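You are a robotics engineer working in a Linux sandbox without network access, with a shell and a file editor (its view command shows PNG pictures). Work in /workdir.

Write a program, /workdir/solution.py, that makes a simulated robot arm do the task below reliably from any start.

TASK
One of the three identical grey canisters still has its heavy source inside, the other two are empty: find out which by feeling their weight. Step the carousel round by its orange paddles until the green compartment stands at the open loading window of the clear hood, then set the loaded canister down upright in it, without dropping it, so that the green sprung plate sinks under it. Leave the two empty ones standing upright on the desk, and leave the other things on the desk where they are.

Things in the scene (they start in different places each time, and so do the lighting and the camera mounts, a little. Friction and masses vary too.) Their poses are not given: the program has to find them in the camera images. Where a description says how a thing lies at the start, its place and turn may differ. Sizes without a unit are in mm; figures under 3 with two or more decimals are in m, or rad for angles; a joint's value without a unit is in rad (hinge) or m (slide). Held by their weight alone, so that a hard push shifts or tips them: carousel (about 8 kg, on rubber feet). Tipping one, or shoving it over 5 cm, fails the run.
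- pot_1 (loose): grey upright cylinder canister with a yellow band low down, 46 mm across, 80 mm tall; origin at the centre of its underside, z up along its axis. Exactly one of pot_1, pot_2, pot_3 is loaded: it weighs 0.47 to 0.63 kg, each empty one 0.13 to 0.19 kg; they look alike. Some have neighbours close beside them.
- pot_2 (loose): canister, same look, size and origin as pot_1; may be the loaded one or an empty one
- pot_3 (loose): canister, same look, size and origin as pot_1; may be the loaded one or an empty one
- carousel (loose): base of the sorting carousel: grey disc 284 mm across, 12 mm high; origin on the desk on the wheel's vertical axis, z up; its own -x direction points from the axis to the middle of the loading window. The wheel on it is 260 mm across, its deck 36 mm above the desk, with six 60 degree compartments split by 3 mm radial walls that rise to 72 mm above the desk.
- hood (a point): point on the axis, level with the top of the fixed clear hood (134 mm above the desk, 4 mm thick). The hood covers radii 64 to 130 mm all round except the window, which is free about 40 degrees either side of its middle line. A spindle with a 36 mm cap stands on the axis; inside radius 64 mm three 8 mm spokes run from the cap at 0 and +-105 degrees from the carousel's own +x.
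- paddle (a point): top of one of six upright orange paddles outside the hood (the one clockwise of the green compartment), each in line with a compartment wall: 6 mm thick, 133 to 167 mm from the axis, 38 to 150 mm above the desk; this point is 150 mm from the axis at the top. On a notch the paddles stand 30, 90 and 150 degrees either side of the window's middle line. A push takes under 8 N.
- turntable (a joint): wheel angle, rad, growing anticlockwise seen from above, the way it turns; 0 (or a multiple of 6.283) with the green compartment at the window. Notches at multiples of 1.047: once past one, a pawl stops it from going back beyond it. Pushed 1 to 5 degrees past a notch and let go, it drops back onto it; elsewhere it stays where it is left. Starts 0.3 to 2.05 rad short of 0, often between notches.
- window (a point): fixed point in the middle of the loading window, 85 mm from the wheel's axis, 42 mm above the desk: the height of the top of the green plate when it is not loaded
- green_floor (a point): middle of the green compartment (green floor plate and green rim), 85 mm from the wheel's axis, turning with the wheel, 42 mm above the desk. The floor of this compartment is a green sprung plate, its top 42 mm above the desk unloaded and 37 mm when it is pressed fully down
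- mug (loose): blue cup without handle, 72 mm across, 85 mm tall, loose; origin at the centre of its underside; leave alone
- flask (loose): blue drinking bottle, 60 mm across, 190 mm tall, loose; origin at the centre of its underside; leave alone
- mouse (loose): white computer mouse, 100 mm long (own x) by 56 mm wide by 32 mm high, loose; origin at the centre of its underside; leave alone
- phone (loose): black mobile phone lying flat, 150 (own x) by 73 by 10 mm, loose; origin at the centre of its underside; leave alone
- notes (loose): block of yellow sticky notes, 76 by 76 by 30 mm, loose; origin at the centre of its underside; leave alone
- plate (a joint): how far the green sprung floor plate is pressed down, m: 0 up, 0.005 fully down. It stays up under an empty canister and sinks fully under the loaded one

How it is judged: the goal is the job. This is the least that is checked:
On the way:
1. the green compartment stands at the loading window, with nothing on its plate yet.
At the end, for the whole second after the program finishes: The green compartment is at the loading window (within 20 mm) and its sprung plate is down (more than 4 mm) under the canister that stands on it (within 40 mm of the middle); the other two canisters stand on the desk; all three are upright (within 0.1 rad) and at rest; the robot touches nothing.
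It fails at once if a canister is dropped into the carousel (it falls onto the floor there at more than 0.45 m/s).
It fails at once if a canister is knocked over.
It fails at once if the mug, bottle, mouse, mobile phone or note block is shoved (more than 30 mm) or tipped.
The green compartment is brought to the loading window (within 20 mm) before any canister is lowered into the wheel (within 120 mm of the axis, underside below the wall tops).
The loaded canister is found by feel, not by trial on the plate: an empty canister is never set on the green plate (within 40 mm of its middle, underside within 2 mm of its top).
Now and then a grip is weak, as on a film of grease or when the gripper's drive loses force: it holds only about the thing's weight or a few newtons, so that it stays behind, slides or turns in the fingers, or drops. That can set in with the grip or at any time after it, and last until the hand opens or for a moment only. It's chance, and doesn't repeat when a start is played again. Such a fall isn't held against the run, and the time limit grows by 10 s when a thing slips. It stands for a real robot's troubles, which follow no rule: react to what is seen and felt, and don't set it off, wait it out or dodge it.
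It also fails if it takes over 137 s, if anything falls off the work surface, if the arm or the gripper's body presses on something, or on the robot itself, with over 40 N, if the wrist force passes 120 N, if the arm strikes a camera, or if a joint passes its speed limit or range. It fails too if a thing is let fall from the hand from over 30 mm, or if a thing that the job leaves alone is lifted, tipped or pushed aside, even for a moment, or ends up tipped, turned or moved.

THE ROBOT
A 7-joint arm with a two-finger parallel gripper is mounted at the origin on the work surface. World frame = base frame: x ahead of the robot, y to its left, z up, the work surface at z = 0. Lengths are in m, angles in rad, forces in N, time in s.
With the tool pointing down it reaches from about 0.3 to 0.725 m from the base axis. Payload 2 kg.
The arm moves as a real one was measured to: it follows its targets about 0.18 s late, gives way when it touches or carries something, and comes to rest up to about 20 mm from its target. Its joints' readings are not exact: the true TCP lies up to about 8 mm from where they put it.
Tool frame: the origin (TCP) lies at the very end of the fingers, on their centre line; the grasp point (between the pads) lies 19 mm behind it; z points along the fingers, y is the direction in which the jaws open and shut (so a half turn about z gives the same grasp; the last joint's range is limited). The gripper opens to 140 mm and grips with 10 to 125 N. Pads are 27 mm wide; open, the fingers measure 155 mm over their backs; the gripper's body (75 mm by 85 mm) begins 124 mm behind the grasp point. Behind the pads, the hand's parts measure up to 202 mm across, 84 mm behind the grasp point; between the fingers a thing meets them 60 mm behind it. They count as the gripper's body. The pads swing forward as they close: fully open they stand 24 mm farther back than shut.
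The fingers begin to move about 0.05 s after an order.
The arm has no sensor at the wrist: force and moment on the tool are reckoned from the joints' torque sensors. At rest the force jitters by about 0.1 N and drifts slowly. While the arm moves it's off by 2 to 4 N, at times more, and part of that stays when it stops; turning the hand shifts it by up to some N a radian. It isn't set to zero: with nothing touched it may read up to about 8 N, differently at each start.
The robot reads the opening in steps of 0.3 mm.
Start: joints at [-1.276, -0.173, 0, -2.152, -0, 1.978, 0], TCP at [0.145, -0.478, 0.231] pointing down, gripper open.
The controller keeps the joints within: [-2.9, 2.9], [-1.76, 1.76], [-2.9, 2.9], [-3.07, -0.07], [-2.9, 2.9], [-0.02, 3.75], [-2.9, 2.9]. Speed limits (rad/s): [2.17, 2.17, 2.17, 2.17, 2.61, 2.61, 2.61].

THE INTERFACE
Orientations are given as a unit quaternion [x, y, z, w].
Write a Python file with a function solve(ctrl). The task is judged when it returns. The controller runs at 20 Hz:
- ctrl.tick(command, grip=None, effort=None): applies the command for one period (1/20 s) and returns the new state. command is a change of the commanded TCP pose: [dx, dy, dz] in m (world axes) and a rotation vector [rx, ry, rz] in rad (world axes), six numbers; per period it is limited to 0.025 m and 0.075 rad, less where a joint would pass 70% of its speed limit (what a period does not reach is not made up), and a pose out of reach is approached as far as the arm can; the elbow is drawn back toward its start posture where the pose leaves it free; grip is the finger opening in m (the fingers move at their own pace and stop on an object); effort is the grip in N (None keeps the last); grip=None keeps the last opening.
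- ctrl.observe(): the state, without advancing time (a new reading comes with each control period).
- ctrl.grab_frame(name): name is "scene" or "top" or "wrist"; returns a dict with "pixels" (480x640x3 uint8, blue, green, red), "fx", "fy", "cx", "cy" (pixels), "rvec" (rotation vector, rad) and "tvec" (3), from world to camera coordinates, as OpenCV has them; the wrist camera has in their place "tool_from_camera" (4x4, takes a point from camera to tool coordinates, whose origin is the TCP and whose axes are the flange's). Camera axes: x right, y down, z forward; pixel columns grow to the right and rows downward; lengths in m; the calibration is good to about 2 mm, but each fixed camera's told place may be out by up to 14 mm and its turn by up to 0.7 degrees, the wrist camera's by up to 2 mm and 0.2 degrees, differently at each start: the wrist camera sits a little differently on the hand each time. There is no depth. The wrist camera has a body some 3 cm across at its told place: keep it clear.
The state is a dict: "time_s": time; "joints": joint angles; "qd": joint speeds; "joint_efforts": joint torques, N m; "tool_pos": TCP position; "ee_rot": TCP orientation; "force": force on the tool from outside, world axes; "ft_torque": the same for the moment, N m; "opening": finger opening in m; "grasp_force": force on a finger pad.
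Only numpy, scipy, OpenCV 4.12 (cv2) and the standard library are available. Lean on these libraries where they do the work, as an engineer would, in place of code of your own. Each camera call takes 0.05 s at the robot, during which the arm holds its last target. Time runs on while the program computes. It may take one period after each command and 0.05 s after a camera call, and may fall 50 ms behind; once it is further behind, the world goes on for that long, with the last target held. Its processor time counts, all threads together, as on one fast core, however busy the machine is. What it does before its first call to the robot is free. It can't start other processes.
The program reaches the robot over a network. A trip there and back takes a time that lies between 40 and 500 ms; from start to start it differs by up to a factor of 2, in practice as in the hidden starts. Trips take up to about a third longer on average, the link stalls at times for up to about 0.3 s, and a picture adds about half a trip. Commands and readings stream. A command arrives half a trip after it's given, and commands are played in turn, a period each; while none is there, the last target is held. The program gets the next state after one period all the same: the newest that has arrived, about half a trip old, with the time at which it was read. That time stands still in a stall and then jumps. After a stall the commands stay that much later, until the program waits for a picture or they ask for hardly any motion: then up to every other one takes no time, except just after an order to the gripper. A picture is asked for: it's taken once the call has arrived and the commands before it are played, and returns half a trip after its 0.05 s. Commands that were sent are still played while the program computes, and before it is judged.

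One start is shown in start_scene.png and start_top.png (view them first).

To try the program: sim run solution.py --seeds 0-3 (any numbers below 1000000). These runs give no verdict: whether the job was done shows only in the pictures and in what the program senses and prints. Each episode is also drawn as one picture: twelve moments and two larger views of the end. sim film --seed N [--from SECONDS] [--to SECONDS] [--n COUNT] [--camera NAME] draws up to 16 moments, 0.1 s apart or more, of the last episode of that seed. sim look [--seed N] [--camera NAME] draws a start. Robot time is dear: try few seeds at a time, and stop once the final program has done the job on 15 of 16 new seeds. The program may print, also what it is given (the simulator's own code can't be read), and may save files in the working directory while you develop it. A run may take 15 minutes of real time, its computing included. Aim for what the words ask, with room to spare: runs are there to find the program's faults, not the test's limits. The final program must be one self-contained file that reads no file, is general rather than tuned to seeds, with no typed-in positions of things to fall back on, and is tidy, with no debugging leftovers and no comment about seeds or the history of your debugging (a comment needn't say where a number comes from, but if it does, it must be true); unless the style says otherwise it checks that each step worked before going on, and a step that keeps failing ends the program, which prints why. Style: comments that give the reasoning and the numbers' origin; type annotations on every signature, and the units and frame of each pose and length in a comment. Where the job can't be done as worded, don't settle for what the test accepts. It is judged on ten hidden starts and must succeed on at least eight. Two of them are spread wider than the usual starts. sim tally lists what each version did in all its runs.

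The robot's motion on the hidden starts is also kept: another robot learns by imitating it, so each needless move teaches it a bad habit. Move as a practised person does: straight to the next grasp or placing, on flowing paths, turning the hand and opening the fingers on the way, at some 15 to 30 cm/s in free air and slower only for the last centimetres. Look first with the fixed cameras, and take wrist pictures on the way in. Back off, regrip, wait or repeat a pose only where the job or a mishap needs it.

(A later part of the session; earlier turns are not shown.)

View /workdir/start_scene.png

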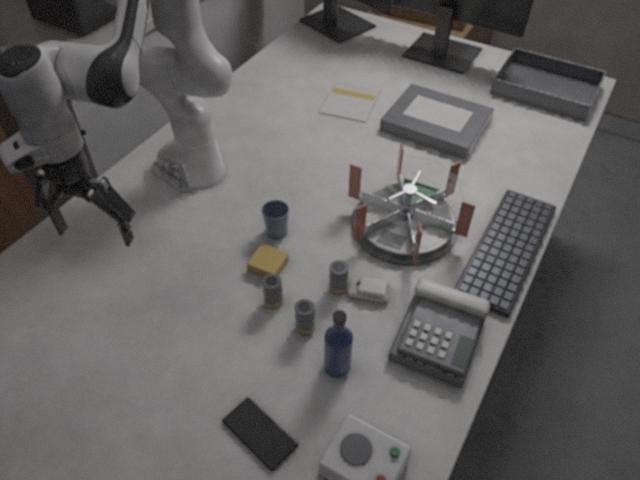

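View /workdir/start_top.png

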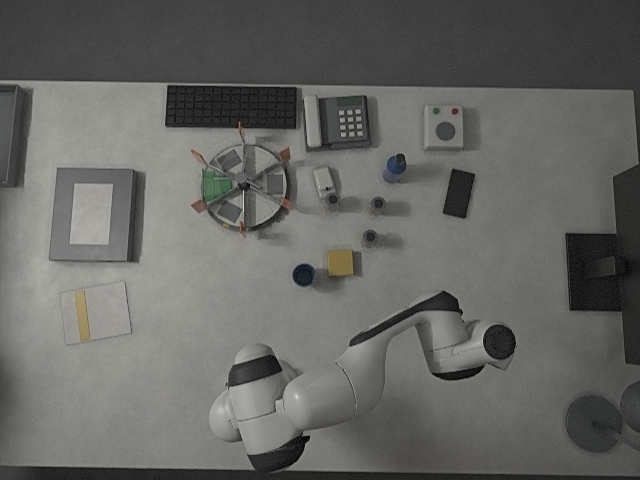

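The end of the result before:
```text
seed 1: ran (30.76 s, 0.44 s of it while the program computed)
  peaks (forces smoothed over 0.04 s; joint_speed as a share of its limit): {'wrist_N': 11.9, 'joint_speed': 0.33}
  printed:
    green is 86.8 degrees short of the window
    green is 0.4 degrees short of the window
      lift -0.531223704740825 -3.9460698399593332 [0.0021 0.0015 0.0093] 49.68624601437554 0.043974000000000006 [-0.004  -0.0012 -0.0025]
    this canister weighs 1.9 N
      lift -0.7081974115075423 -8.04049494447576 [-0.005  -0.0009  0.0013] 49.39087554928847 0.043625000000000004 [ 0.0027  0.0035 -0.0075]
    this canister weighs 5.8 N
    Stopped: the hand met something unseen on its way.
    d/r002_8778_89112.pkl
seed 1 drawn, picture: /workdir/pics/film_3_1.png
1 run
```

View /workdir/pics/film_3_1.png

```bash
cd /workdir; cat > show.py <<'E'
import pickle,cv2,numpy as np,sys,glob
from scipy.spatial.transform import Rotation as Ro
np.set_printoptions(precision=1,suppress=True,linewidth=220)
log,fr=pickle.load(open(glob.glob(f'd/r{int(sys.argv[1]):03d}*')[0],'rb'))
w=[f[1]['pixels'] for f in fr[2:]]
while len(w)%3:w.append(w[0]*0)
cv2.imwrite('a.png',np.vstack([np.hstack(w[i:i+3]) for i in range(0,len(w),3)]))
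a,b,st=[float(x) for x in sys.argv[2:5]] if len(sys.argv)>2 else (0,0,1)
for i,s in enumerate(log):
  if a<=s['time_s']<=b and i%st==0:
    R=Ro.from_quat(s['ee_rot']).as_matrix()
    print('%.2f'%s['time_s'],s['who'][2][:8],s['who'][3][:8],s['goal'][:3]*1e3,'%.0f'%np.degrees(s['goal'][3]),s['tool_pos']*1e3,s['err'][:3]*1e3,np.degrees(R[:2,2]),s['force'],'%.1f %.0f'%(s['opening']*1e3,s['grasp_force']))
E
python3 show.py 2 0 40 3
```

View /workdir/a.png

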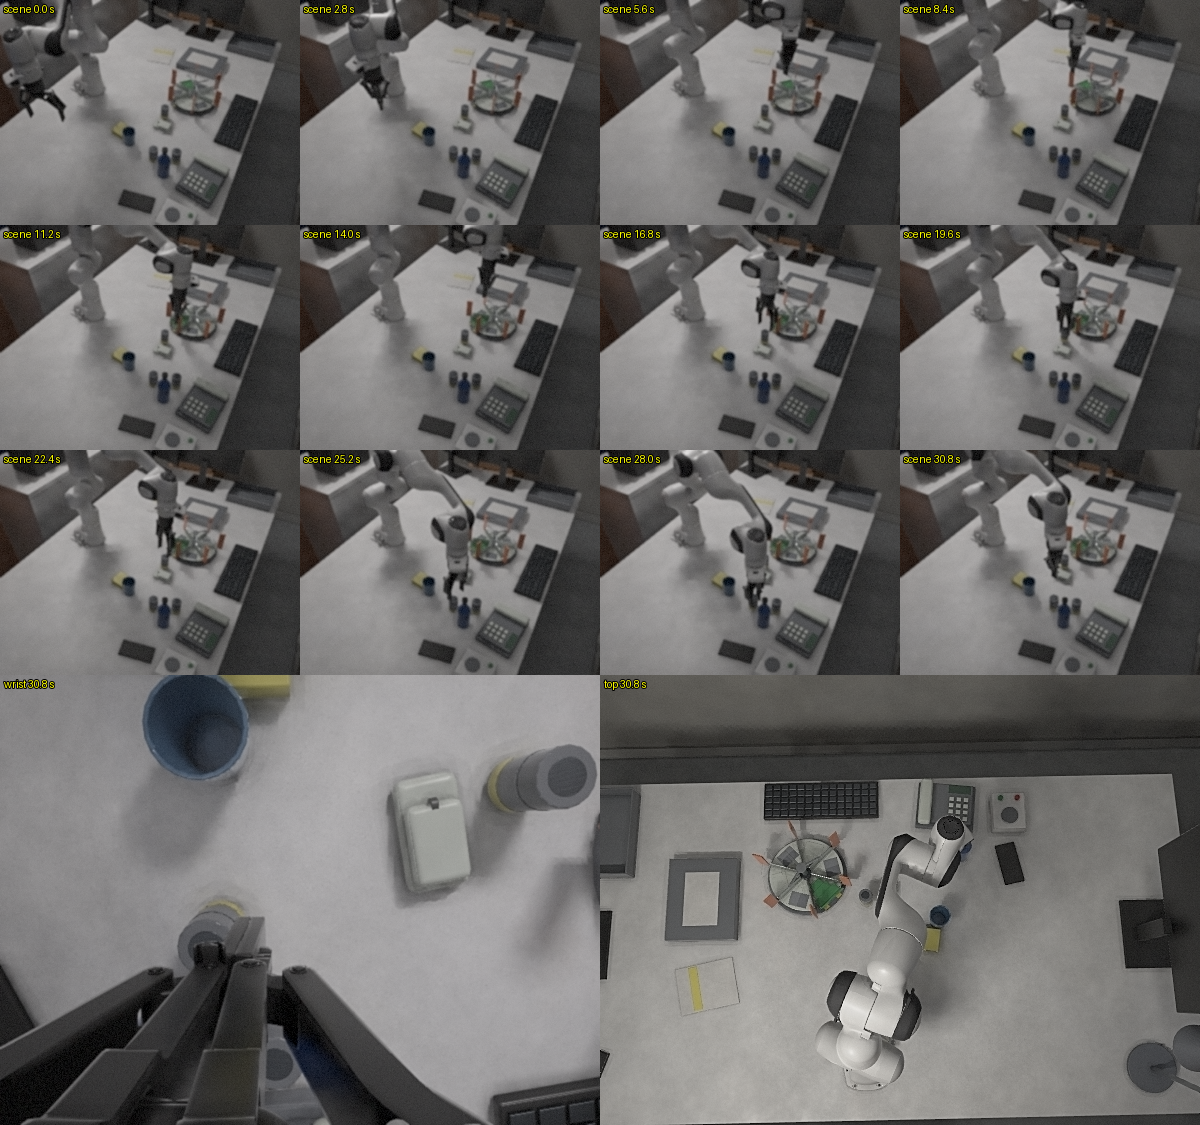

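```text
1.45 travel bring_gr [ 145.4 -477.7  227.9] -73 [ 145.2 -478.1  227.9] [0. 0. 0.] [-0.1  0.4] [-0.2 -4.2 -1.4] 139.9 0
1.60 travel bring_gr [ 149.6 -471.2  228.7] -73 [ 145.1 -478.1  227.9] [-0. -0.  0.] [-0.1  0.4] [-0.4 -4.4 -1.3] 139.9 0
1.76 travel bring_gr [ 162.1 -452.3  231. ] -71 [ 145.2 -478.   227.9] [-0. -0.  0.] [-0.1  0.4] [-0.4 -4.4 -1.2] 139.9 0
1.91 travel bring_gr [ 181.8 -422.3  234.6] -68 [ 145.2 -478.1  227.9] [-0. -0.  0.] [-0.1  0.4] [-0.1 -4.5 -1.4] 126.0 0
2.06 travel bring_gr [ 203.2 -389.8  238.3] -66 [ 145.7 -477.9  227.9] [ 0. -0.  0.] [-0.1  0.4] [-0.8 -4.6 -1.7] 88.6 0
2.21 travel bring_gr [ 224.6 -357.2  241.5] -63 [ 151.4 -473.7  228.3] [ 0.3 -0.2 -0. ] [-0.3  0.5] [-0.6 -5.5 -2.6] 51.0 0
2.35 travel bring_gr [ 246.  -324.6  244.4] -60 [ 165.3 -458.5  230. ] [ 1.4 -1.1 -0.2] [-0.6  0.8] [ 0.7 -4.6 -2.9] 15.7 0
2.51 travel bring_gr [ 267.4 -292.   246.8] -57 [ 189.9 -427.6  234.6] [ 3.  -2.8 -0.4] [-0.8  1. ] [-1.3 -3.3 -2.7] 0.0 0
2.65 travel bring_gr [ 288.8 -259.4  248.9] -55 [ 212.7 -394.6  240.4] [ 4.7 -4.6  0. ] [-0.8  0.9] [ 0.9 -4.2 -0.9] 0.0 0
2.80 travel bring_gr [ 310.3 -226.7  250.3] -52 [ 234.4 -359.3  245.4] [ 5.9 -5.6  1.1] [-0.9  0.8] [ 0.9 -2.2 -2.3] 0.0 0
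2.95 travel bring_gr [ 331.8 -194.1  251.4] -49 [ 254.4 -324.6  248.7] [ 6.3 -6.1  2.2] [-0.9  0.7] [-0.7 -3.7 -0.6] 0.0 0
3.10 travel bring_gr [ 353.2 -161.4  252. ] -46 [ 274.2 -290.   251.1] [ 6.3 -6.2  2.9] [-0.9  0.6] [-0.4 -3.  -2.1] 0.0 0
3.26 travel bring_gr [ 374.7 -128.7  252.3] -44 [ 295.2 -253.1  252.8] [ 6.  -6.   3.4] [-0.9  0.4] [ 1.8 -3.5 -2. ] 0.0 0
3.40 travel bring_gr [396.1 -96.1 252.1] -41 [ 314.  -220.4  253.6] [ 5.7 -5.6  3.8] [-0.9  0.2] [ 0.4 -3.9 -0.3] 0.0 0
3.56 travel bring_gr [417.6 -63.4 251.4] -38 [ 335.3 -184.6  253.6] [ 5.3 -5.   4. ] [-0.8 -0. ] [ 1.9 -2.5 -1.2] 0.0 0
3.71 travel bring_gr [439.1 -30.8 250.2] -35 [ 352.4 -150.1  251.5] [ 4.4 -4.3  3.8] [-1.  -0.1] [ 2.4 -1.7 -3. ] 0.0 0
3.86 travel bring_gr [460.5   1.9 248.6] -33 [ 366.7 -116.1  249.9] [ 2.2 -2.8  3. ] [-1.2 -0.3] [ 0.9 -3.1 -0.7] 0.0 0
4.01 travel bring_gr [482.   34.5 246.6] -30 [384.9 -84.3 249.7] [-0.5 -0.5  2.3] [-1.1 -0.7] [ 0.2 -1.6 -1.8] 0.0 0
4.16 travel bring_gr [503.4  67.1 244.3] -27 [408.9 -53.9 247.3] [-2.8  1.   1.9] [-0.2 -1.1] [ 1.  -1.7 -1. ] 0.0 0
4.30 travel bring_gr [522.7  96.6 241.9] -25 [431.8 -22.7 243.4] [-3.3  1.4  0.8] [ 0.3 -0.7] [ 0.8 -1.5 -1.2] 0.0 0
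4.45 travel bring_gr [534.5 114.5 240.5] -23 [454.5  10.6 241.6] [-3.8  1.8 -0.8] [ 0.4 -0.2] [ 1.4 -3.4 -2.1] 0.0 0
4.61 travel bring_gr [538.2 120.1 240. ] -23 [478.6  42.1 241. ] [-4.4  2.3 -1.7] [ 0.5 -0.3] [ 0.4 -1.9  0.7] 0.0 0
4.75 picture measure_ [538.4 120.4 240. ] -23 [499.9  70.  239.9] [-4.6  2.4 -1.9] [ 0.5 -0.3] [ 2.3 -0.6  0.2] 0.0 0
4.91 picture measure_ [538.4 120.4 240. ] -23 [520.9  98.3 237.6] [-4.6  2.4 -2.1] [ 0.4 -0.1] [ 0.9 -1.2 -1.9] 0.0 0
5.76 travel push [537.5 121.7 239.6] -23 [545.9 120.  235.5] [ 3.   1.7 -6.5] [0.6 0.8] [ 0.6  0.  -0.3] 0.0 0
5.92 travel push [530.5 132.  236.3] -23 [545.9 119.9 235.6] [ 3.1  1.8 -6.5] [0.6 0.8] [ 0.4 -0.3 -0.2] 0.0 0
6.07 travel push [518.1 150.7 230.4] -23 [545.9 119.9 235.6] [ 3.1  1.8 -6.5] [0.6 0.8] [ 0.3  0.1 -0.3] 0.0 0
6.22 travel push [505.2 169.9 224.3] -23 [545.9 120.2 235.6] [ 3.1  1.9 -6.6] [0.6 0.8] [ 0.  -0.3 -0.1] 0.0 0
6.36 travel push [492.3 189.2 218.2] -23 [545.  124.  235.6] [ 3.2  2.3 -6.6] [0.6 0.9] [ 0.5 -1.3 -1.2] 0.0 0
6.52 travel push [479.3 208.5 212.1] -23 [538.7 138.  233.9] [ 4.6  3.7 -7. ] [0.3 0.7] [ 4.  -2.3 -0.7] 0.0 0
6.67 travel push [466.4 227.8 206. ] -23 [523.7 157.6 229. ] [ 6.5  5.1 -7.1] [-0.3  0.2] [ 2.6 -0.2  0.3] 0.0 0
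6.82 travel push [454.2 246.1 196.9] -23 [506.8 177.9 223.7] [ 7.2  5.7 -6.9] [-0.8 -0.1] [ 3.3  1.1 -1.9] 0.0 0
6.96 travel push [445.6 258.8 178.9] -23 [493.1 195.9 218.5] [ 7.   5.7 -6.3] [-0.8 -0.3] [ 4.3 -0.3  0.1] 0.0 0
7.11 travel push [443.1 262.6 155.5] -23 [478.9 213.7 212.6] [ 6.8  5.7 -5.9] [-0.8 -0.3] [ 1.7 -0.6 -1.1] 0.0 0
7.26 travel push [443.1 262.6 132.7] -23 [464.5 231.4 206.1] [ 6.4  5.6 -5.5] [-0.8 -0.4] [ 2.3 -1.  -1.2] 0.0 0
7.41 travel push [441.3 257.8 122.1] -22 [452.  247.8 195.8] [ 5.6  6.  -4.5] [-0.5 -0.4] [ 1.6 -0.5  0.8] 0.0 0
7.56 travel push [437.2 246.1 122. ] -17 [442.6 258.  178.5] [ 4.3  7.2 -3.1] [-0.2 -0.3] [ 2.2 -0.3  0.4] 0.0 0
7.71 travel push [433.6 232.5 122. ] -12 [438.1 259.9 156.5] [ 2.3  8.  -2.5] [-0.1  0.1] [2.8 0.6 0.5] 0.0 0
7.86 travel push [431.3 218.6 122. ] -7 [436.9 257.6 134.6] [ 1.1  7.4 -2.6] [-0.4  0.4] [ 2.6 -0.9 -1.3] 0.0 0
8.02 travel push [430.3 204.6 122. ] -2 [435.2 250.7 121.6] [ 0.7  6.7 -4.9] [-0.9  0.3] [2.8 0.8 0.5] -0.0 1
8.17 travel push [430.5 190.5 122. ] 3 [434.9 242.1 120.5] [ 0.9  5.9 -7.3] [-1.   0.1] [1.3 4.  1.3] -0.0 1
8.31 travel push [431.9 176.6 122. ] 8 [433.6 229.8 120.2] [ 1.4  5.6 -7.7] [-1.1 -0.1] [-0.2  2.6  0.6] -0.0 1
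8.46 travel push [434.6 162.8 122. ] 13 [432.2 214.3 120.3] [ 1.8  5.2 -7.2] [-1.2 -0.3] [-1.4  3.9  0.4] -0.0 1
8.62 travel push [438.4 149.3 122. ] 18 [432.2 198.2 120.7] [ 1.9  4.4 -6.8] [-1.2 -0.3] [-0.3  4.7 -2. ] -0.0 1
8.77 travel push [443.4 136.2 122. ] 24 [434.3 184.  121.9] [ 2.3  3.5 -6.7] [-1.1 -0.2] [ 2.4  5.3 -1.9] -0.0 0
8.92 travel push [449.6 123.5 122. ] 29 [436.  173.7 122.6] [ 3.1  2.9 -6.5] [-1.   0.2] [-2.1  9.8 -0.8] -0.0 3
9.06 travel push [456.8 111.5 122. ] 34 [436.3 170.1 122.8] [ 3.3  4.4 -6.3] [-1.   0.4] [ 0.2 11.4 -1.7] -0.0 3
9.21 travel push [465.1 100.2 122. ] 39 [437.9 162.8 122.9] [ 2.8  7.1 -6.2] [-1.1  0.7] [-3.9 16.7  0.5] -0.0 6
9.37 travel push [474.4  89.6 122. ] 44 [443.9 145.1 123.3] [ 2.1  9.7 -6.1] [-0.9  0.6] [ 0.8  4.9 -1.7] -0.0 1
9.51 travel push [484.5  79.9 122. ] 49 [451.3 126.8 123.9] [ 2.3  9.7 -5.7] [-0.6  0.8] [ 1.1  6.2 -0.1] -0.0 1
9.66 travel push [495.5  71.2 122. ] 54 [456.  112.4 124.1] [ 2.4  8.3 -5.3] [-0.5  0.8] [ 1.3  5.9 -0.4] -0.0 1
9.82 travel push [507.2  63.4 122. ] 59 [460.6  99.2 124.6] [ 1.3  7.  -4.9] [-0.3  0.8] [-1.8  6.6 -1.6] -0.0 1
9.97 travel push [519.6  56.7 122. ] 64 [468.3  87.  125.3] [-0.5  6.  -4.3] [-0.2  0.9] [-1.4  5.2 -3.8] -0.0 1
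10.11 travel push [530.5  51.9 122. ] 68 [477.9  77.2 125.3] [-1.9  5.2 -3.7] [-0.  1.] [-2.3  5.7  0. ] -0.0 1
10.26 travel push [535.8  49.9 122. ] 70 [489.5  68.4 125.2] [-2.6  4.7 -3.2] [0.2 0.9] [-3.2  4.9  0.1] -0.0 1
10.42 travel push [539.9  48.4 122. ] 72 [502.9  59.8 125.1] [-2.9  4.2 -2.8] [0.4 0.8] [-3.7  4.7  0.2] -0.0 1
10.57 travel push [543.1  47.3 122. ] 73 [517.1  53.  124.5] [-3.   3.5 -2.5] [0.7 0.7] [-4.7  4.4 -0.6] -0.0 1
10.72 push bring_gr [543.5  47.2 122. ] 73 [530.2  48.8 122.9] [-2.6  2.8 -2.4] [0.9 0.6] [-2.   3.  -0.7] -0.0 0
10.87 push bring_gr [543.5  47.2 122. ] 73 [533.4  47.5 122.4] [-1.8  2.2 -2.8] [0.3 0.4] [-6.3  4.3  3. ] -0.0 3
11.01 push bring_gr [543.5  47.2 122. ] 73 [534.6  46.9 122.5] [-2.3  2.  -2.9] [0.1 0.4] [-5.6  3.9  1. ] -0.0 2
11.16 push bring_gr [543.5  47.2 122. ] 73 [538.1  45.9 122.4] [-3.   1.8 -2.8] [0.2 0.4] [-6.3  3.6  1.8] -0.0 3
11.32 push bring_gr [543.5  47.2 122. ] 73 [539.9  45.4 122.5] [-3.1  1.6 -2.7] [0.2 0.3] [-5.1  2.4  0.6] -0.0 2
11.47 push bring_gr [543.5  47.2 122. ] 73 [541.   45.1 122.4] [-3.   1.4 -2.6] [0.3 0.3] [-4.5  2.   1.2] -0.0 2
11.62 travel push [543.3  47.3 122.2] 73 [541.6  45.1 122.4] [-2.9  1.2 -2.5] [0.3 0.3] [-4.8  2.1  0.7] -0.0 2
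11.76 travel push [539.6  48.5 126.8] 72 [542.2  45.  122.5] [-2.9  0.9 -2.4] [0.3 0.3] [-4.7  2.1  0.3] -0.0 2
11.92 travel push [533.3  50.7 147. ] 69 [542.5  44.9 122.4] [-2.9  0.6 -2.4] [0.3 0.3] [-5.3  1.4  0.3] -0.0 2
12.07 travel push [532.1  52.  176.5] 69 [542.6  44.9 122.4] [-3.1  0.3 -2.4] [0.3 0.3] [-4.7  0.5  0.5] -0.0 2
12.22 travel push [531.3  64.1 195. ] 69 [541.4  45.3 123.2] [-3.3  0.1 -2.3] [0.  0.3] [-1.9  3.1 -2.5] -0.0 0
12.36 travel push [529.6  91.4 203.3] 69 [538.9  47.8 127.4] [-3.7 -0.1 -2.2] [-0.6  0.3] [-2.1  2.5 -3. ] -0.0 0
12.51 travel push [527.2 129.4 206.5] 69 [536.2  51.2 145.2] [-3.8  0.5 -2.1] [-1.1  0.3] [-2.3  4.9 -1.3] -0.0 0
12.66 travel push [525.5 157.8 208.8] 69 [536.1  55.3 175.1] [-3.   1.1 -2. ] [-0.9  0.5] [-3.   4.1 -0.6] -0.0 0
12.82 travel push [524.7 170.3 209.9] 69 [535.4  68.9 199.5] [-1.7 -0.3 -0.3] [-0.4  0.6] [-0.9  1.9 -1.3] -0.0 0
12.96 picture measure_ [524.6 171.8 210. ] 69 [533.3  96.4 207.7] [-0.7 -1.7  2.4] [-0.1  0.5] [-0.5  2.4 -0.5] -0.0 0
13.12 picture measure_ [524.6 171.8 210. ] 69 [527.3 137.  210.6] [-0.7 -2.   3.7] [-0.1  0.5] [-2.2  3.4 -1.8] -0.0 0
13.89 travel reach_fo [524.5 171.4 209.9] 69 [521.5 173.6 207.2] [-4.1 -0.1  0.5] [-0.5  0.4] [-0.8  4.8 -1.4] -0.0 0
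14.03 travel reach_fo [523.6 163.6 208.4] 69 [521.5 173.6 207.2] [-4.1 -0.1  0.5] [-0.5  0.4] [-0.9  5.1 -1.4] -0.0 0
14.19 travel reach_fo [520.8 140.6 204.1] 70 [521.5 173.6 207.2] [-4.1 -0.1  0.5] [-0.5  0.4] [-1.   4.9 -1. ] -0.0 0
14.33 travel reach_fo [516.3 104.3 197.3] 71 [521.5 173.5 207.2] [-4.1 -0.1  0.5] [-0.5  0.4] [-1.   4.7 -1.2] 14.0 0
14.48 travel reach_fo [511.5  65.  189.9] 72 [522.3 171.4 207.2] [-4.1 -0.1  0.4] [-0.5  0.4] [-3.   5.6 -2.2] 51.7 0
14.64 travel reach_fo [507.   28.4 180.4] 72 [525.4 161.3 205.4] [-3.8 -0.1  0.1] [-0.5  0.4] [-2.7  7.2  0.8] 74.0 0
14.78 travel reach_fo [503.9   2.7 164.2] 73 [528.5 138.8 198.5] [-1.9 -0.2 -0.8] [-0.7  0.3] [-1.6  5.9 -0.8] 74.0 0
14.93 travel reach_fo [502.2 -11.1 140.7] 73 [528.9  99.5 188.1] [ 0.8 -0.3 -2.7] [-1.   0.2] [-2.8  5.3 -0.8] 74.0 0
15.09 travel reach_fo [501.8 -13.8 120.8] 73 [525.   53.5 179.4] [ 3.5 -0.4 -4.6] [-1.1  0.2] [-1.6  2.5  0.3] 74.0 0
15.23 travel reach_fo [501.8 -13.8 115.2] 73 [519.7  20.3 171.2] [ 6.  -1.1 -4.3] [-0.9  0.3] [-2.1  4.7 -2.5] 74.0 0
15.39 picture reach_fo [501.8 -13.8 115. ] 73 [514.   -2.6 155.3] [ 7.4 -3.2 -2.3] [-0.6  0.4] [-1.8  3.8 -0.6] 74.0 0
15.53 picture reach_fo [501.8 -13.8 115. ] 73 [507.5 -11.2 136.6] [ 7.3 -5.1 -1. ] [-0.4  0.4] [-2.2  4.1 -1.7] 74.0 0
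16.32 travel reach_fo [501.7 -13.3 113.5] 73 [497.7  -6.7 112.9] [ 3.   2.6 -3.5] [-0.7  0.3] [-3.8  2.8 -0.3] 74.0 0
16.46 travel reach_fo [500.3  -9.4 101.4] 73 [497.7  -7.  112.9] [ 3.   2.6 -3.5] [-0.7  0.3] [-3.8  2.2 -0.4] 74.0 0
16.62 travel reach_fo [499.1  -5.8  79.8] 73 [497.7  -7.1 112.8] [ 2.9  2.6 -3.6] [-0.7  0.3] [-3.9  2.9 -0.2] 74.0 0
16.76 travel reach_fo [499.   -5.5  59.9] 73 [497.9  -7.6 112.9] [ 2.9  2.5 -3.6] [-0.7  0.3] [-3.6  3.  -0.6] 74.0 0
16.91 travel reach_fo [499.   -5.5  50.2] 73 [499.  -10.1 112.1] [ 2.8  2.3 -3.5] [-0.5  0.3] [-3.2  3.3 -0.8] 74.0 0
17.07 travel reach_fo [499.   -5.5  46.2] 73 [499.5  -9.4 100.5] [ 2.9  1.8 -3.5] [-0.1  0.2] [-2.2  4.   0.5] 74.0 0
17.21 lift pick_loa [499.   -5.5  46. ] 73 [498.2  -7.4  80.2] [ 2.9  1.6 -3.5] [-0.   0.1] [-2.8  6.1 -0.7] 74.0 0
17.36 lift pick_loa [499.   -5.5  46. ] 73 [496.6  -7.3  59.4] [ 2.6  1.6 -3.5] [-0.3 -0.1] [-0.8  4.3 -2.8] 74.0 0
17.51 lift pick_loa [499.   -5.5  46. ] 73 [496.6  -8.1  47.9] [ 2.6  1.6 -3.5] [-0.6 -0.2] [-1.9  3.4 -1.6] 74.0 0
17.66 lift pick_loa [499.   -5.5  46. ] 73 [496.7  -8.1  44.8] [ 2.6  1.6 -3.5] [-0.7 -0.2] [-2.7  4.6 -1. ] 74.0 0
17.82 travel lift [499.   -5.5  48.2] 73 [497.1  -7.8  45. ] [ 2.6  1.6 -3.5] [-0.6 -0.2] [-3.8  5.5 14.3] 45.7 12
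17.96 travel lift [499.   -5.5  53.8] 73 [498.2  -7.7  45.9] [ 2.6  1.6 -3.5] [-0.4 -0.2] [-2.6  5.1 -3. ] 44.0 50
18.12 travel lift [499.   -5.5  59.8] 73 [497.8  -7.6  45.5] [ 2.6  1.6 -3.5] [-0.5 -0.2] [-2.7  4.5 -0.4] 44.0 50
18.26 travel lift [499.   -5.5  63.5] 73 [497.8  -7.7  45.5] [ 2.6  1.6 -3.5] [-0.5 -0.2] [-2.4  4.3 -1.6] 44.0 50
18.42 catch_up lift [499.   -5.5  64. ] 73 [496.4  -7.6  46.1] [ 2.6  1.6 -3.5] [-0.7 -0.2] [-3.3  4.6 -2.6] 44.0 50
18.56 catch_up lift [499.   -5.5  64. ] 73 [495.1  -7.3  49.5] [ 2.6  1.6 -3.5] [-0.8 -0.1] [-2.9  3.7 -4.3] 44.0 50
18.72 catch_up lift [499.   -5.5  64. ] 73 [494.8  -7.   56. ] [ 2.6  1.6 -3.5] [-0.8 -0.1] [-1.4  2.9 -4.4] 44.0 50
18.86 catch_up lift [499.   -5.5  64. ] 73 [495.   -6.9  60.3] [ 2.6  1.6 -3.5] [-0.6 -0. ] [-1.6  2.8 -3.6] 44.0 50
19.01 picture lift [499.   -5.5  64. ] 73 [495.1  -6.8  61.5] [ 2.6  1.6 -3.5] [-0.6 -0. ] [-1.5  1.8 -3.5] 44.0 50
19.17 picture lift [499.   -5.5  64. ] 73 [495.   -6.8  61.4] [ 2.6  1.6 -3.5] [-0.6 -0. ] [-1.7  1.6 -3.7] 44.0 50
19.93 put_back pick_loa [499.   -5.5  63.6] 73 [495.   -6.7  61.4] [ 2.6  1.6 -3.5] [-0.6 -0. ] [-1.6  1.5 -3.6] 44.0 50
20.07 put_back pick_loa [499.   -5.5  58.7] 73 [495.   -6.8  61.4] [ 2.6  1.6 -3.5] [-0.6 -0. ] [-1.6  1.3 -3.9] 44.0 50
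20.23 put_back pick_loa [499.   -5.5  51.2] 73 [495.   -6.8  61.4] [ 2.6  1.6 -3.5] [-0.6 -0. ] [-1.5  1.6 -4. ] 44.0 50
20.38 put_back pick_loa [499.   -5.5  45.1] 73 [495.   -6.7  61.5] [ 2.6  1.6 -3.5] [-0.6 -0. ] [-1.3  1.5 -3.6] 44.0 50
20.52 put_back pick_loa [499.   -5.5  44. ] 73 [494.9  -6.8  61.3] [ 2.6  1.6 -3.5] [-0.6 -0. ] [-1.3  1.6 -3. ] 44.0 50
20.68 put_back pick_loa [499.   -5.5  44. ] 73 [495.8  -6.9  58.2] [ 2.6  1.6 -3.5] [-0.6 -0. ] [-1.8  0.8 -0.6] 44.0 50
20.83 put_back pick_loa [499.   -5.5  44. ] 73 [496.3  -7.1  50.5] [ 2.6  1.6 -3.5] [-0.6 -0.1] [-2.9  2.5 -2. ] 44.0 50
20.98 travel reach_fo [499.   -5.5  44.4] 73 [497.2  -7.   45.6] [ 2.6  1.6 -3.5] [-0.5 -0.1] [-1.2  3.5 -1.5] 44.0 50
21.12 travel reach_fo [499.   -5.5  52.5] 73 [497.2  -6.9  45.4] [ 1.9  1.1 -3.5] [-0.5 -0.1] [-1.7  3.3 -1.3] 45.0 27
21.27 travel reach_fo [499.   -5.6  76.1] 73 [497.2  -7.1  45.3] [ 1.5  0.7 -3.5] [-0.5 -0.1] [-1.3  3.7 -1. ] 73.6 0
21.43 travel reach_fo [500.   -9.2 109.4] 72 [497.2  -7.2  45.3] [ 1.2  0.4 -3.5] [-0.5 -0.1] [-1.4  3.6 -0.8] 74.0 0
21.57 travel reach_fo [503.1 -20.4 132.8] 69 [497.3  -7.   45.5] [ 1.1  0.3 -3.5] [-0.5 -0.1] [-1.2  3.7 -1.1] 74.0 0
21.73 travel reach_fo [507.7 -37.1 143.3] 63 [496.   -6.6  52.9] [ 0.8  0.2 -3.5] [-0.9 -0. ] [-2.   4.3 -3.5] 74.0 0
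21.88 travel reach_fo [513.9 -59.3 145. ] 56 [496.9  -6.6  75.3] [ 0.2  0.3 -3.4] [-1.2  0. ] [-2.   4.  -3.1] 74.0 0
22.03 travel reach_fo [520.8 -84.5 145. ] 48 [500.5 -11.3 111.9] [ 0.2  0.6 -3.1] [-0.9  0.1] [-1.3  5.1 -2.5] 74.0 0
22.18 travel reach_fo [ 527.8 -109.8  145. ] 40 [503.9 -22.6 139.1] [ 0.4  1.8 -0.9] [-0.3  0.2] [-2.4  6.  -0.1] 74.0 0
22.32 travel reach_fo [ 534.8 -135.   145. ] 32 [507.4 -39.2 149.8] [0.2 2.6 1.8] [0.1 0.2] [-1.2  6.  -1.5] 74.0 0
22.48 travel reach_fo [ 541.8 -160.2  145. ] 24 [511.2 -63.6 152. ] [-0.6  2.4  4.3] [0.3 0.3] [-1.   5.1 -0.6] 74.0 0
22.62 travel reach_fo [ 548.7 -185.5  145. ] 16 [516.4 -88.4 151.2] [-2.   1.9  5.3] [0.3 0.2] [-1.8  4.7 -0.7] 74.0 0
22.77 travel reach_fo [ 555.7 -210.7  145. ] 8 [ 523.  -115.3  149.1] [-3.3  1.3  5.1] [0.3 0. ] [1.  4.5 0.8] 74.0 0
22.93 travel reach_fo [ 562.7 -235.9  145. ] -0 [ 529.7 -142.2  146.6] [-4.2  0.7  4.5] [ 0.2 -0.2] [ 0.4  5.6 -1.1] 74.0 0
23.08 travel reach_fo [ 569.6 -261.   143.6] -8 [ 536.9 -170.   144. ] [-5.2 -0.   3.8] [ 0.1 -0.6] [ 1.9  6.4 -0.5] 74.0 0
23.23 travel reach_fo [ 575.  -280.2  135.5] -14 [ 543.9 -193.3  142.7] [-6.1 -0.6  3.1] [ 0.  -0.6] [ 3.5  2.8 -2.1] 74.0 0
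23.38 travel reach_fo [ 576.9 -287.3  121.1] -16 [ 552.2 -218.8  142.5] [-6.8 -0.8  2.6] [-0.  -0.6] [ 2.4  3.1 -1.6] 74.0 0
23.53 travel reach_fo [ 577.  -287.5  115.2] -16 [ 561.1 -243.3  142.8] [-7.1 -0.9  2.5] [ 0.1 -0.7] [ 2.5  3.3 -1.8] 74.0 0
23.68 picture reach_fo [ 577.  -287.5  115. ] -16 [ 571.  -267.2  138.2] [-6.6 -1.1  3. ] [ 0.6 -0.8] [ 3.5  1.2 -1.6] 74.0 0
23.82 picture reach_fo [ 577.  -287.5  115. ] -16 [ 575.6 -282.8  127.2] [-5.9 -1.8  4.1] [ 0.3 -0.7] [ 4.7 -1.5  0.2] 74.0 0
24.61 travel reach_fo [ 576.9 -288.1  113.5] -16 [ 580.5 -287.   105.3] [-2.5 -0.9 -5.9] [-0.5 -0.2] [ 1.2  0.5 -1.2] 74.0 0
24.76 travel reach_fo [ 576.4 -292.4  101.4] -16 [ 580.5 -286.9  105.3] [-2.5 -1.  -5.9] [-0.5 -0.2] [ 1.   0.8 -1.1] 74.0 0
24.90 travel reach_fo [ 576.  -296.3   79.8] -16 [ 580.5 -286.9  105.3] [-2.5 -1.  -5.9] [-0.5 -0.2] [ 1.   0.6 -1.4] 74.0 0
25.06 travel reach_fo [ 576.  -296.6   59.9] -16 [ 580.8 -287.   105.5] [-2.5 -1.  -5.9] [-0.4 -0.2] [ 1.2  0.8 -2. ] 74.0 0
25.20 travel reach_fo [ 576.  -296.6   50.2] -16 [ 580.6 -288.4  105.8] [-2.3 -1.2 -5.9] [-0.4 -0.1] [1.9 1.8 0. ] 74.0 0
25.36 travel reach_fo [ 576.  -296.6   46.2] -16 [ 580.6 -293.1  101.2] [-1.8 -1.6 -6. ] [-0.1 -0.1] [ 2.7  2.  -0.7] 74.0 0
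25.50 lift pick_loa [ 576.  -296.6   46. ] -16 [ 580.4 -297.2   84.4] [-0.9 -2.4 -5.8] [ 0.  -0.2] [ 2.3  0.4 -1. ] 74.0 0
25.66 lift pick_loa [ 576.  -296.6   46. ] -16 [ 579.6 -297.7   61.3] [-0.3 -2.8 -5.8] [-0.3 -0.1] [ 2.5  0.3 -1.3] 74.0 0
25.81 lift pick_loa [ 576.  -296.6   46. ] -16 [ 580.  -296.7   48.9] [-0.3 -2.8 -5.8] [-0.4 -0. ] [ 2.   0.9 -1. ] 74.0 0
25.95 lift pick_loa [ 576.  -296.6   46. ] -16 [ 580.6 -295.7   46.4] [-0.3 -2.8 -5.8] [-0.4  0.1] [ 2.4  1.3 -0.5] 74.0 0
26.11 travel lift [ 576.  -296.6   48.2] -16 [ 581.4 -295.2   46.3] [-0.3 -2.8 -5.8] [-0.3  0.2] [ 0.8 -1.1  2.2] 47.5 4
26.25 travel lift [ 576.  -296.6   53.8] -16 [ 581.7 -295.9   46.9] [-0.3 -2.8 -5.8] [-0.1  0.1] [ 1.7  1.1 -0.1] 43.6 52
26.40 travel lift [ 576.  -296.6   59.8] -16 [ 581.7 -295.9   46.8] [-0.3 -2.8 -5.8] [-0.1  0.2] [1.6 1.2 0.1] 43.6 52
26.56 travel lift [ 576.  -296.6   63.5] -16 [ 581.7 -295.9   47. ] [-0.3 -2.8 -5.8] [-0.1  0.2] [ 1.5  0.6 -3.4] 43.6 52
26.70 catch_up lift [ 576.  -296.6   64. ] -16 [ 581.6 -295.8   47.1] [-0.3 -2.8 -5.8] [-0.2  0.2] [ 2.   0.5 -5.6] 43.6 51
26.86 catch_up lift [ 576.  -296.6   64. ] -16 [ 579.9 -294.2   47.5] [-0.3 -2.8 -5.8] [-0.4  0.4] [ 2.5 -0.4 -6.6] 43.6 51
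27.01 catch_up lift [ 576.  -296.6   64. ] -16 [ 579.  -293.3   50.7] [-0.3 -2.8 -5.8] [-0.5  0.5] [ 2.   0.4 -9.2] 43.6 51
27.16 catch_up lift [ 576.  -296.6   64. ] -16 [ 578.9 -293.1   54.9] [-0.3 -2.8 -5.8] [-0.5  0.5] [ 2.8 -1.5 -7.8] 43.6 51
27.31 picture lift [ 576.  -296.6   64. ] -16 [ 579.  -293.1   56.7] [-0.3 -2.8 -5.8] [-0.4  0.5] [ 2.4 -0.9 -8.9] 43.6 51
27.45 picture lift [ 576.  -296.6   64. ] -16 [ 578.8 -293.1   56.6] [-0.3 -2.8 -5.8] [-0.4  0.5] [ 2.4 -0.4 -9.3] 43.6 51
28.23 travel load [ 576.  -296.6   64.4] -16 [ 578.8 -293.2   57.1] [-0.3 -2.8 -5.8] [-0.4  0.5] [ 3.2 -1.3 -6.2] 43.6 41
28.38 travel load [ 576.  -296.6   72.5] -16 [ 579.3 -293.4   59.6] [ 0.9 -1.6 -8. ] [-0.3  0.5] [ 3.3 -1.  -5.7] 43.6 38
28.53 travel load [ 576.  -296.5   96. ] -16 [ 579.4 -293.5   61.1] [ 1.7 -0.9 -8.6] [-0.2  0.5] [ 2.2 -1.1 -5. ] 44.0 31
28.68 travel load [ 573.8 -292.7  126.8] -16 [ 579.4 -293.5   61.4] [ 2.2 -0.5 -8.6] [-0.2  0.4] [ 2.6 -0.7 -5.5] 44.0 31
28.83 travel load [ 567.2 -280.7  149.7] -14 [ 578.9 -293.4   62.6] [ 2.5 -0.2 -8.5] [-0.3  0.5] [ 2.8 -0.4 -6.5] 44.0 30
28.98 travel load [ 556.5 -261.4  162. ] -11 [ 577.5 -293.    73.1] [ 2.5  0.2 -8.5] [-0.4  0.6] [ 3.3  0.9 -5.6] 44.0 23
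```

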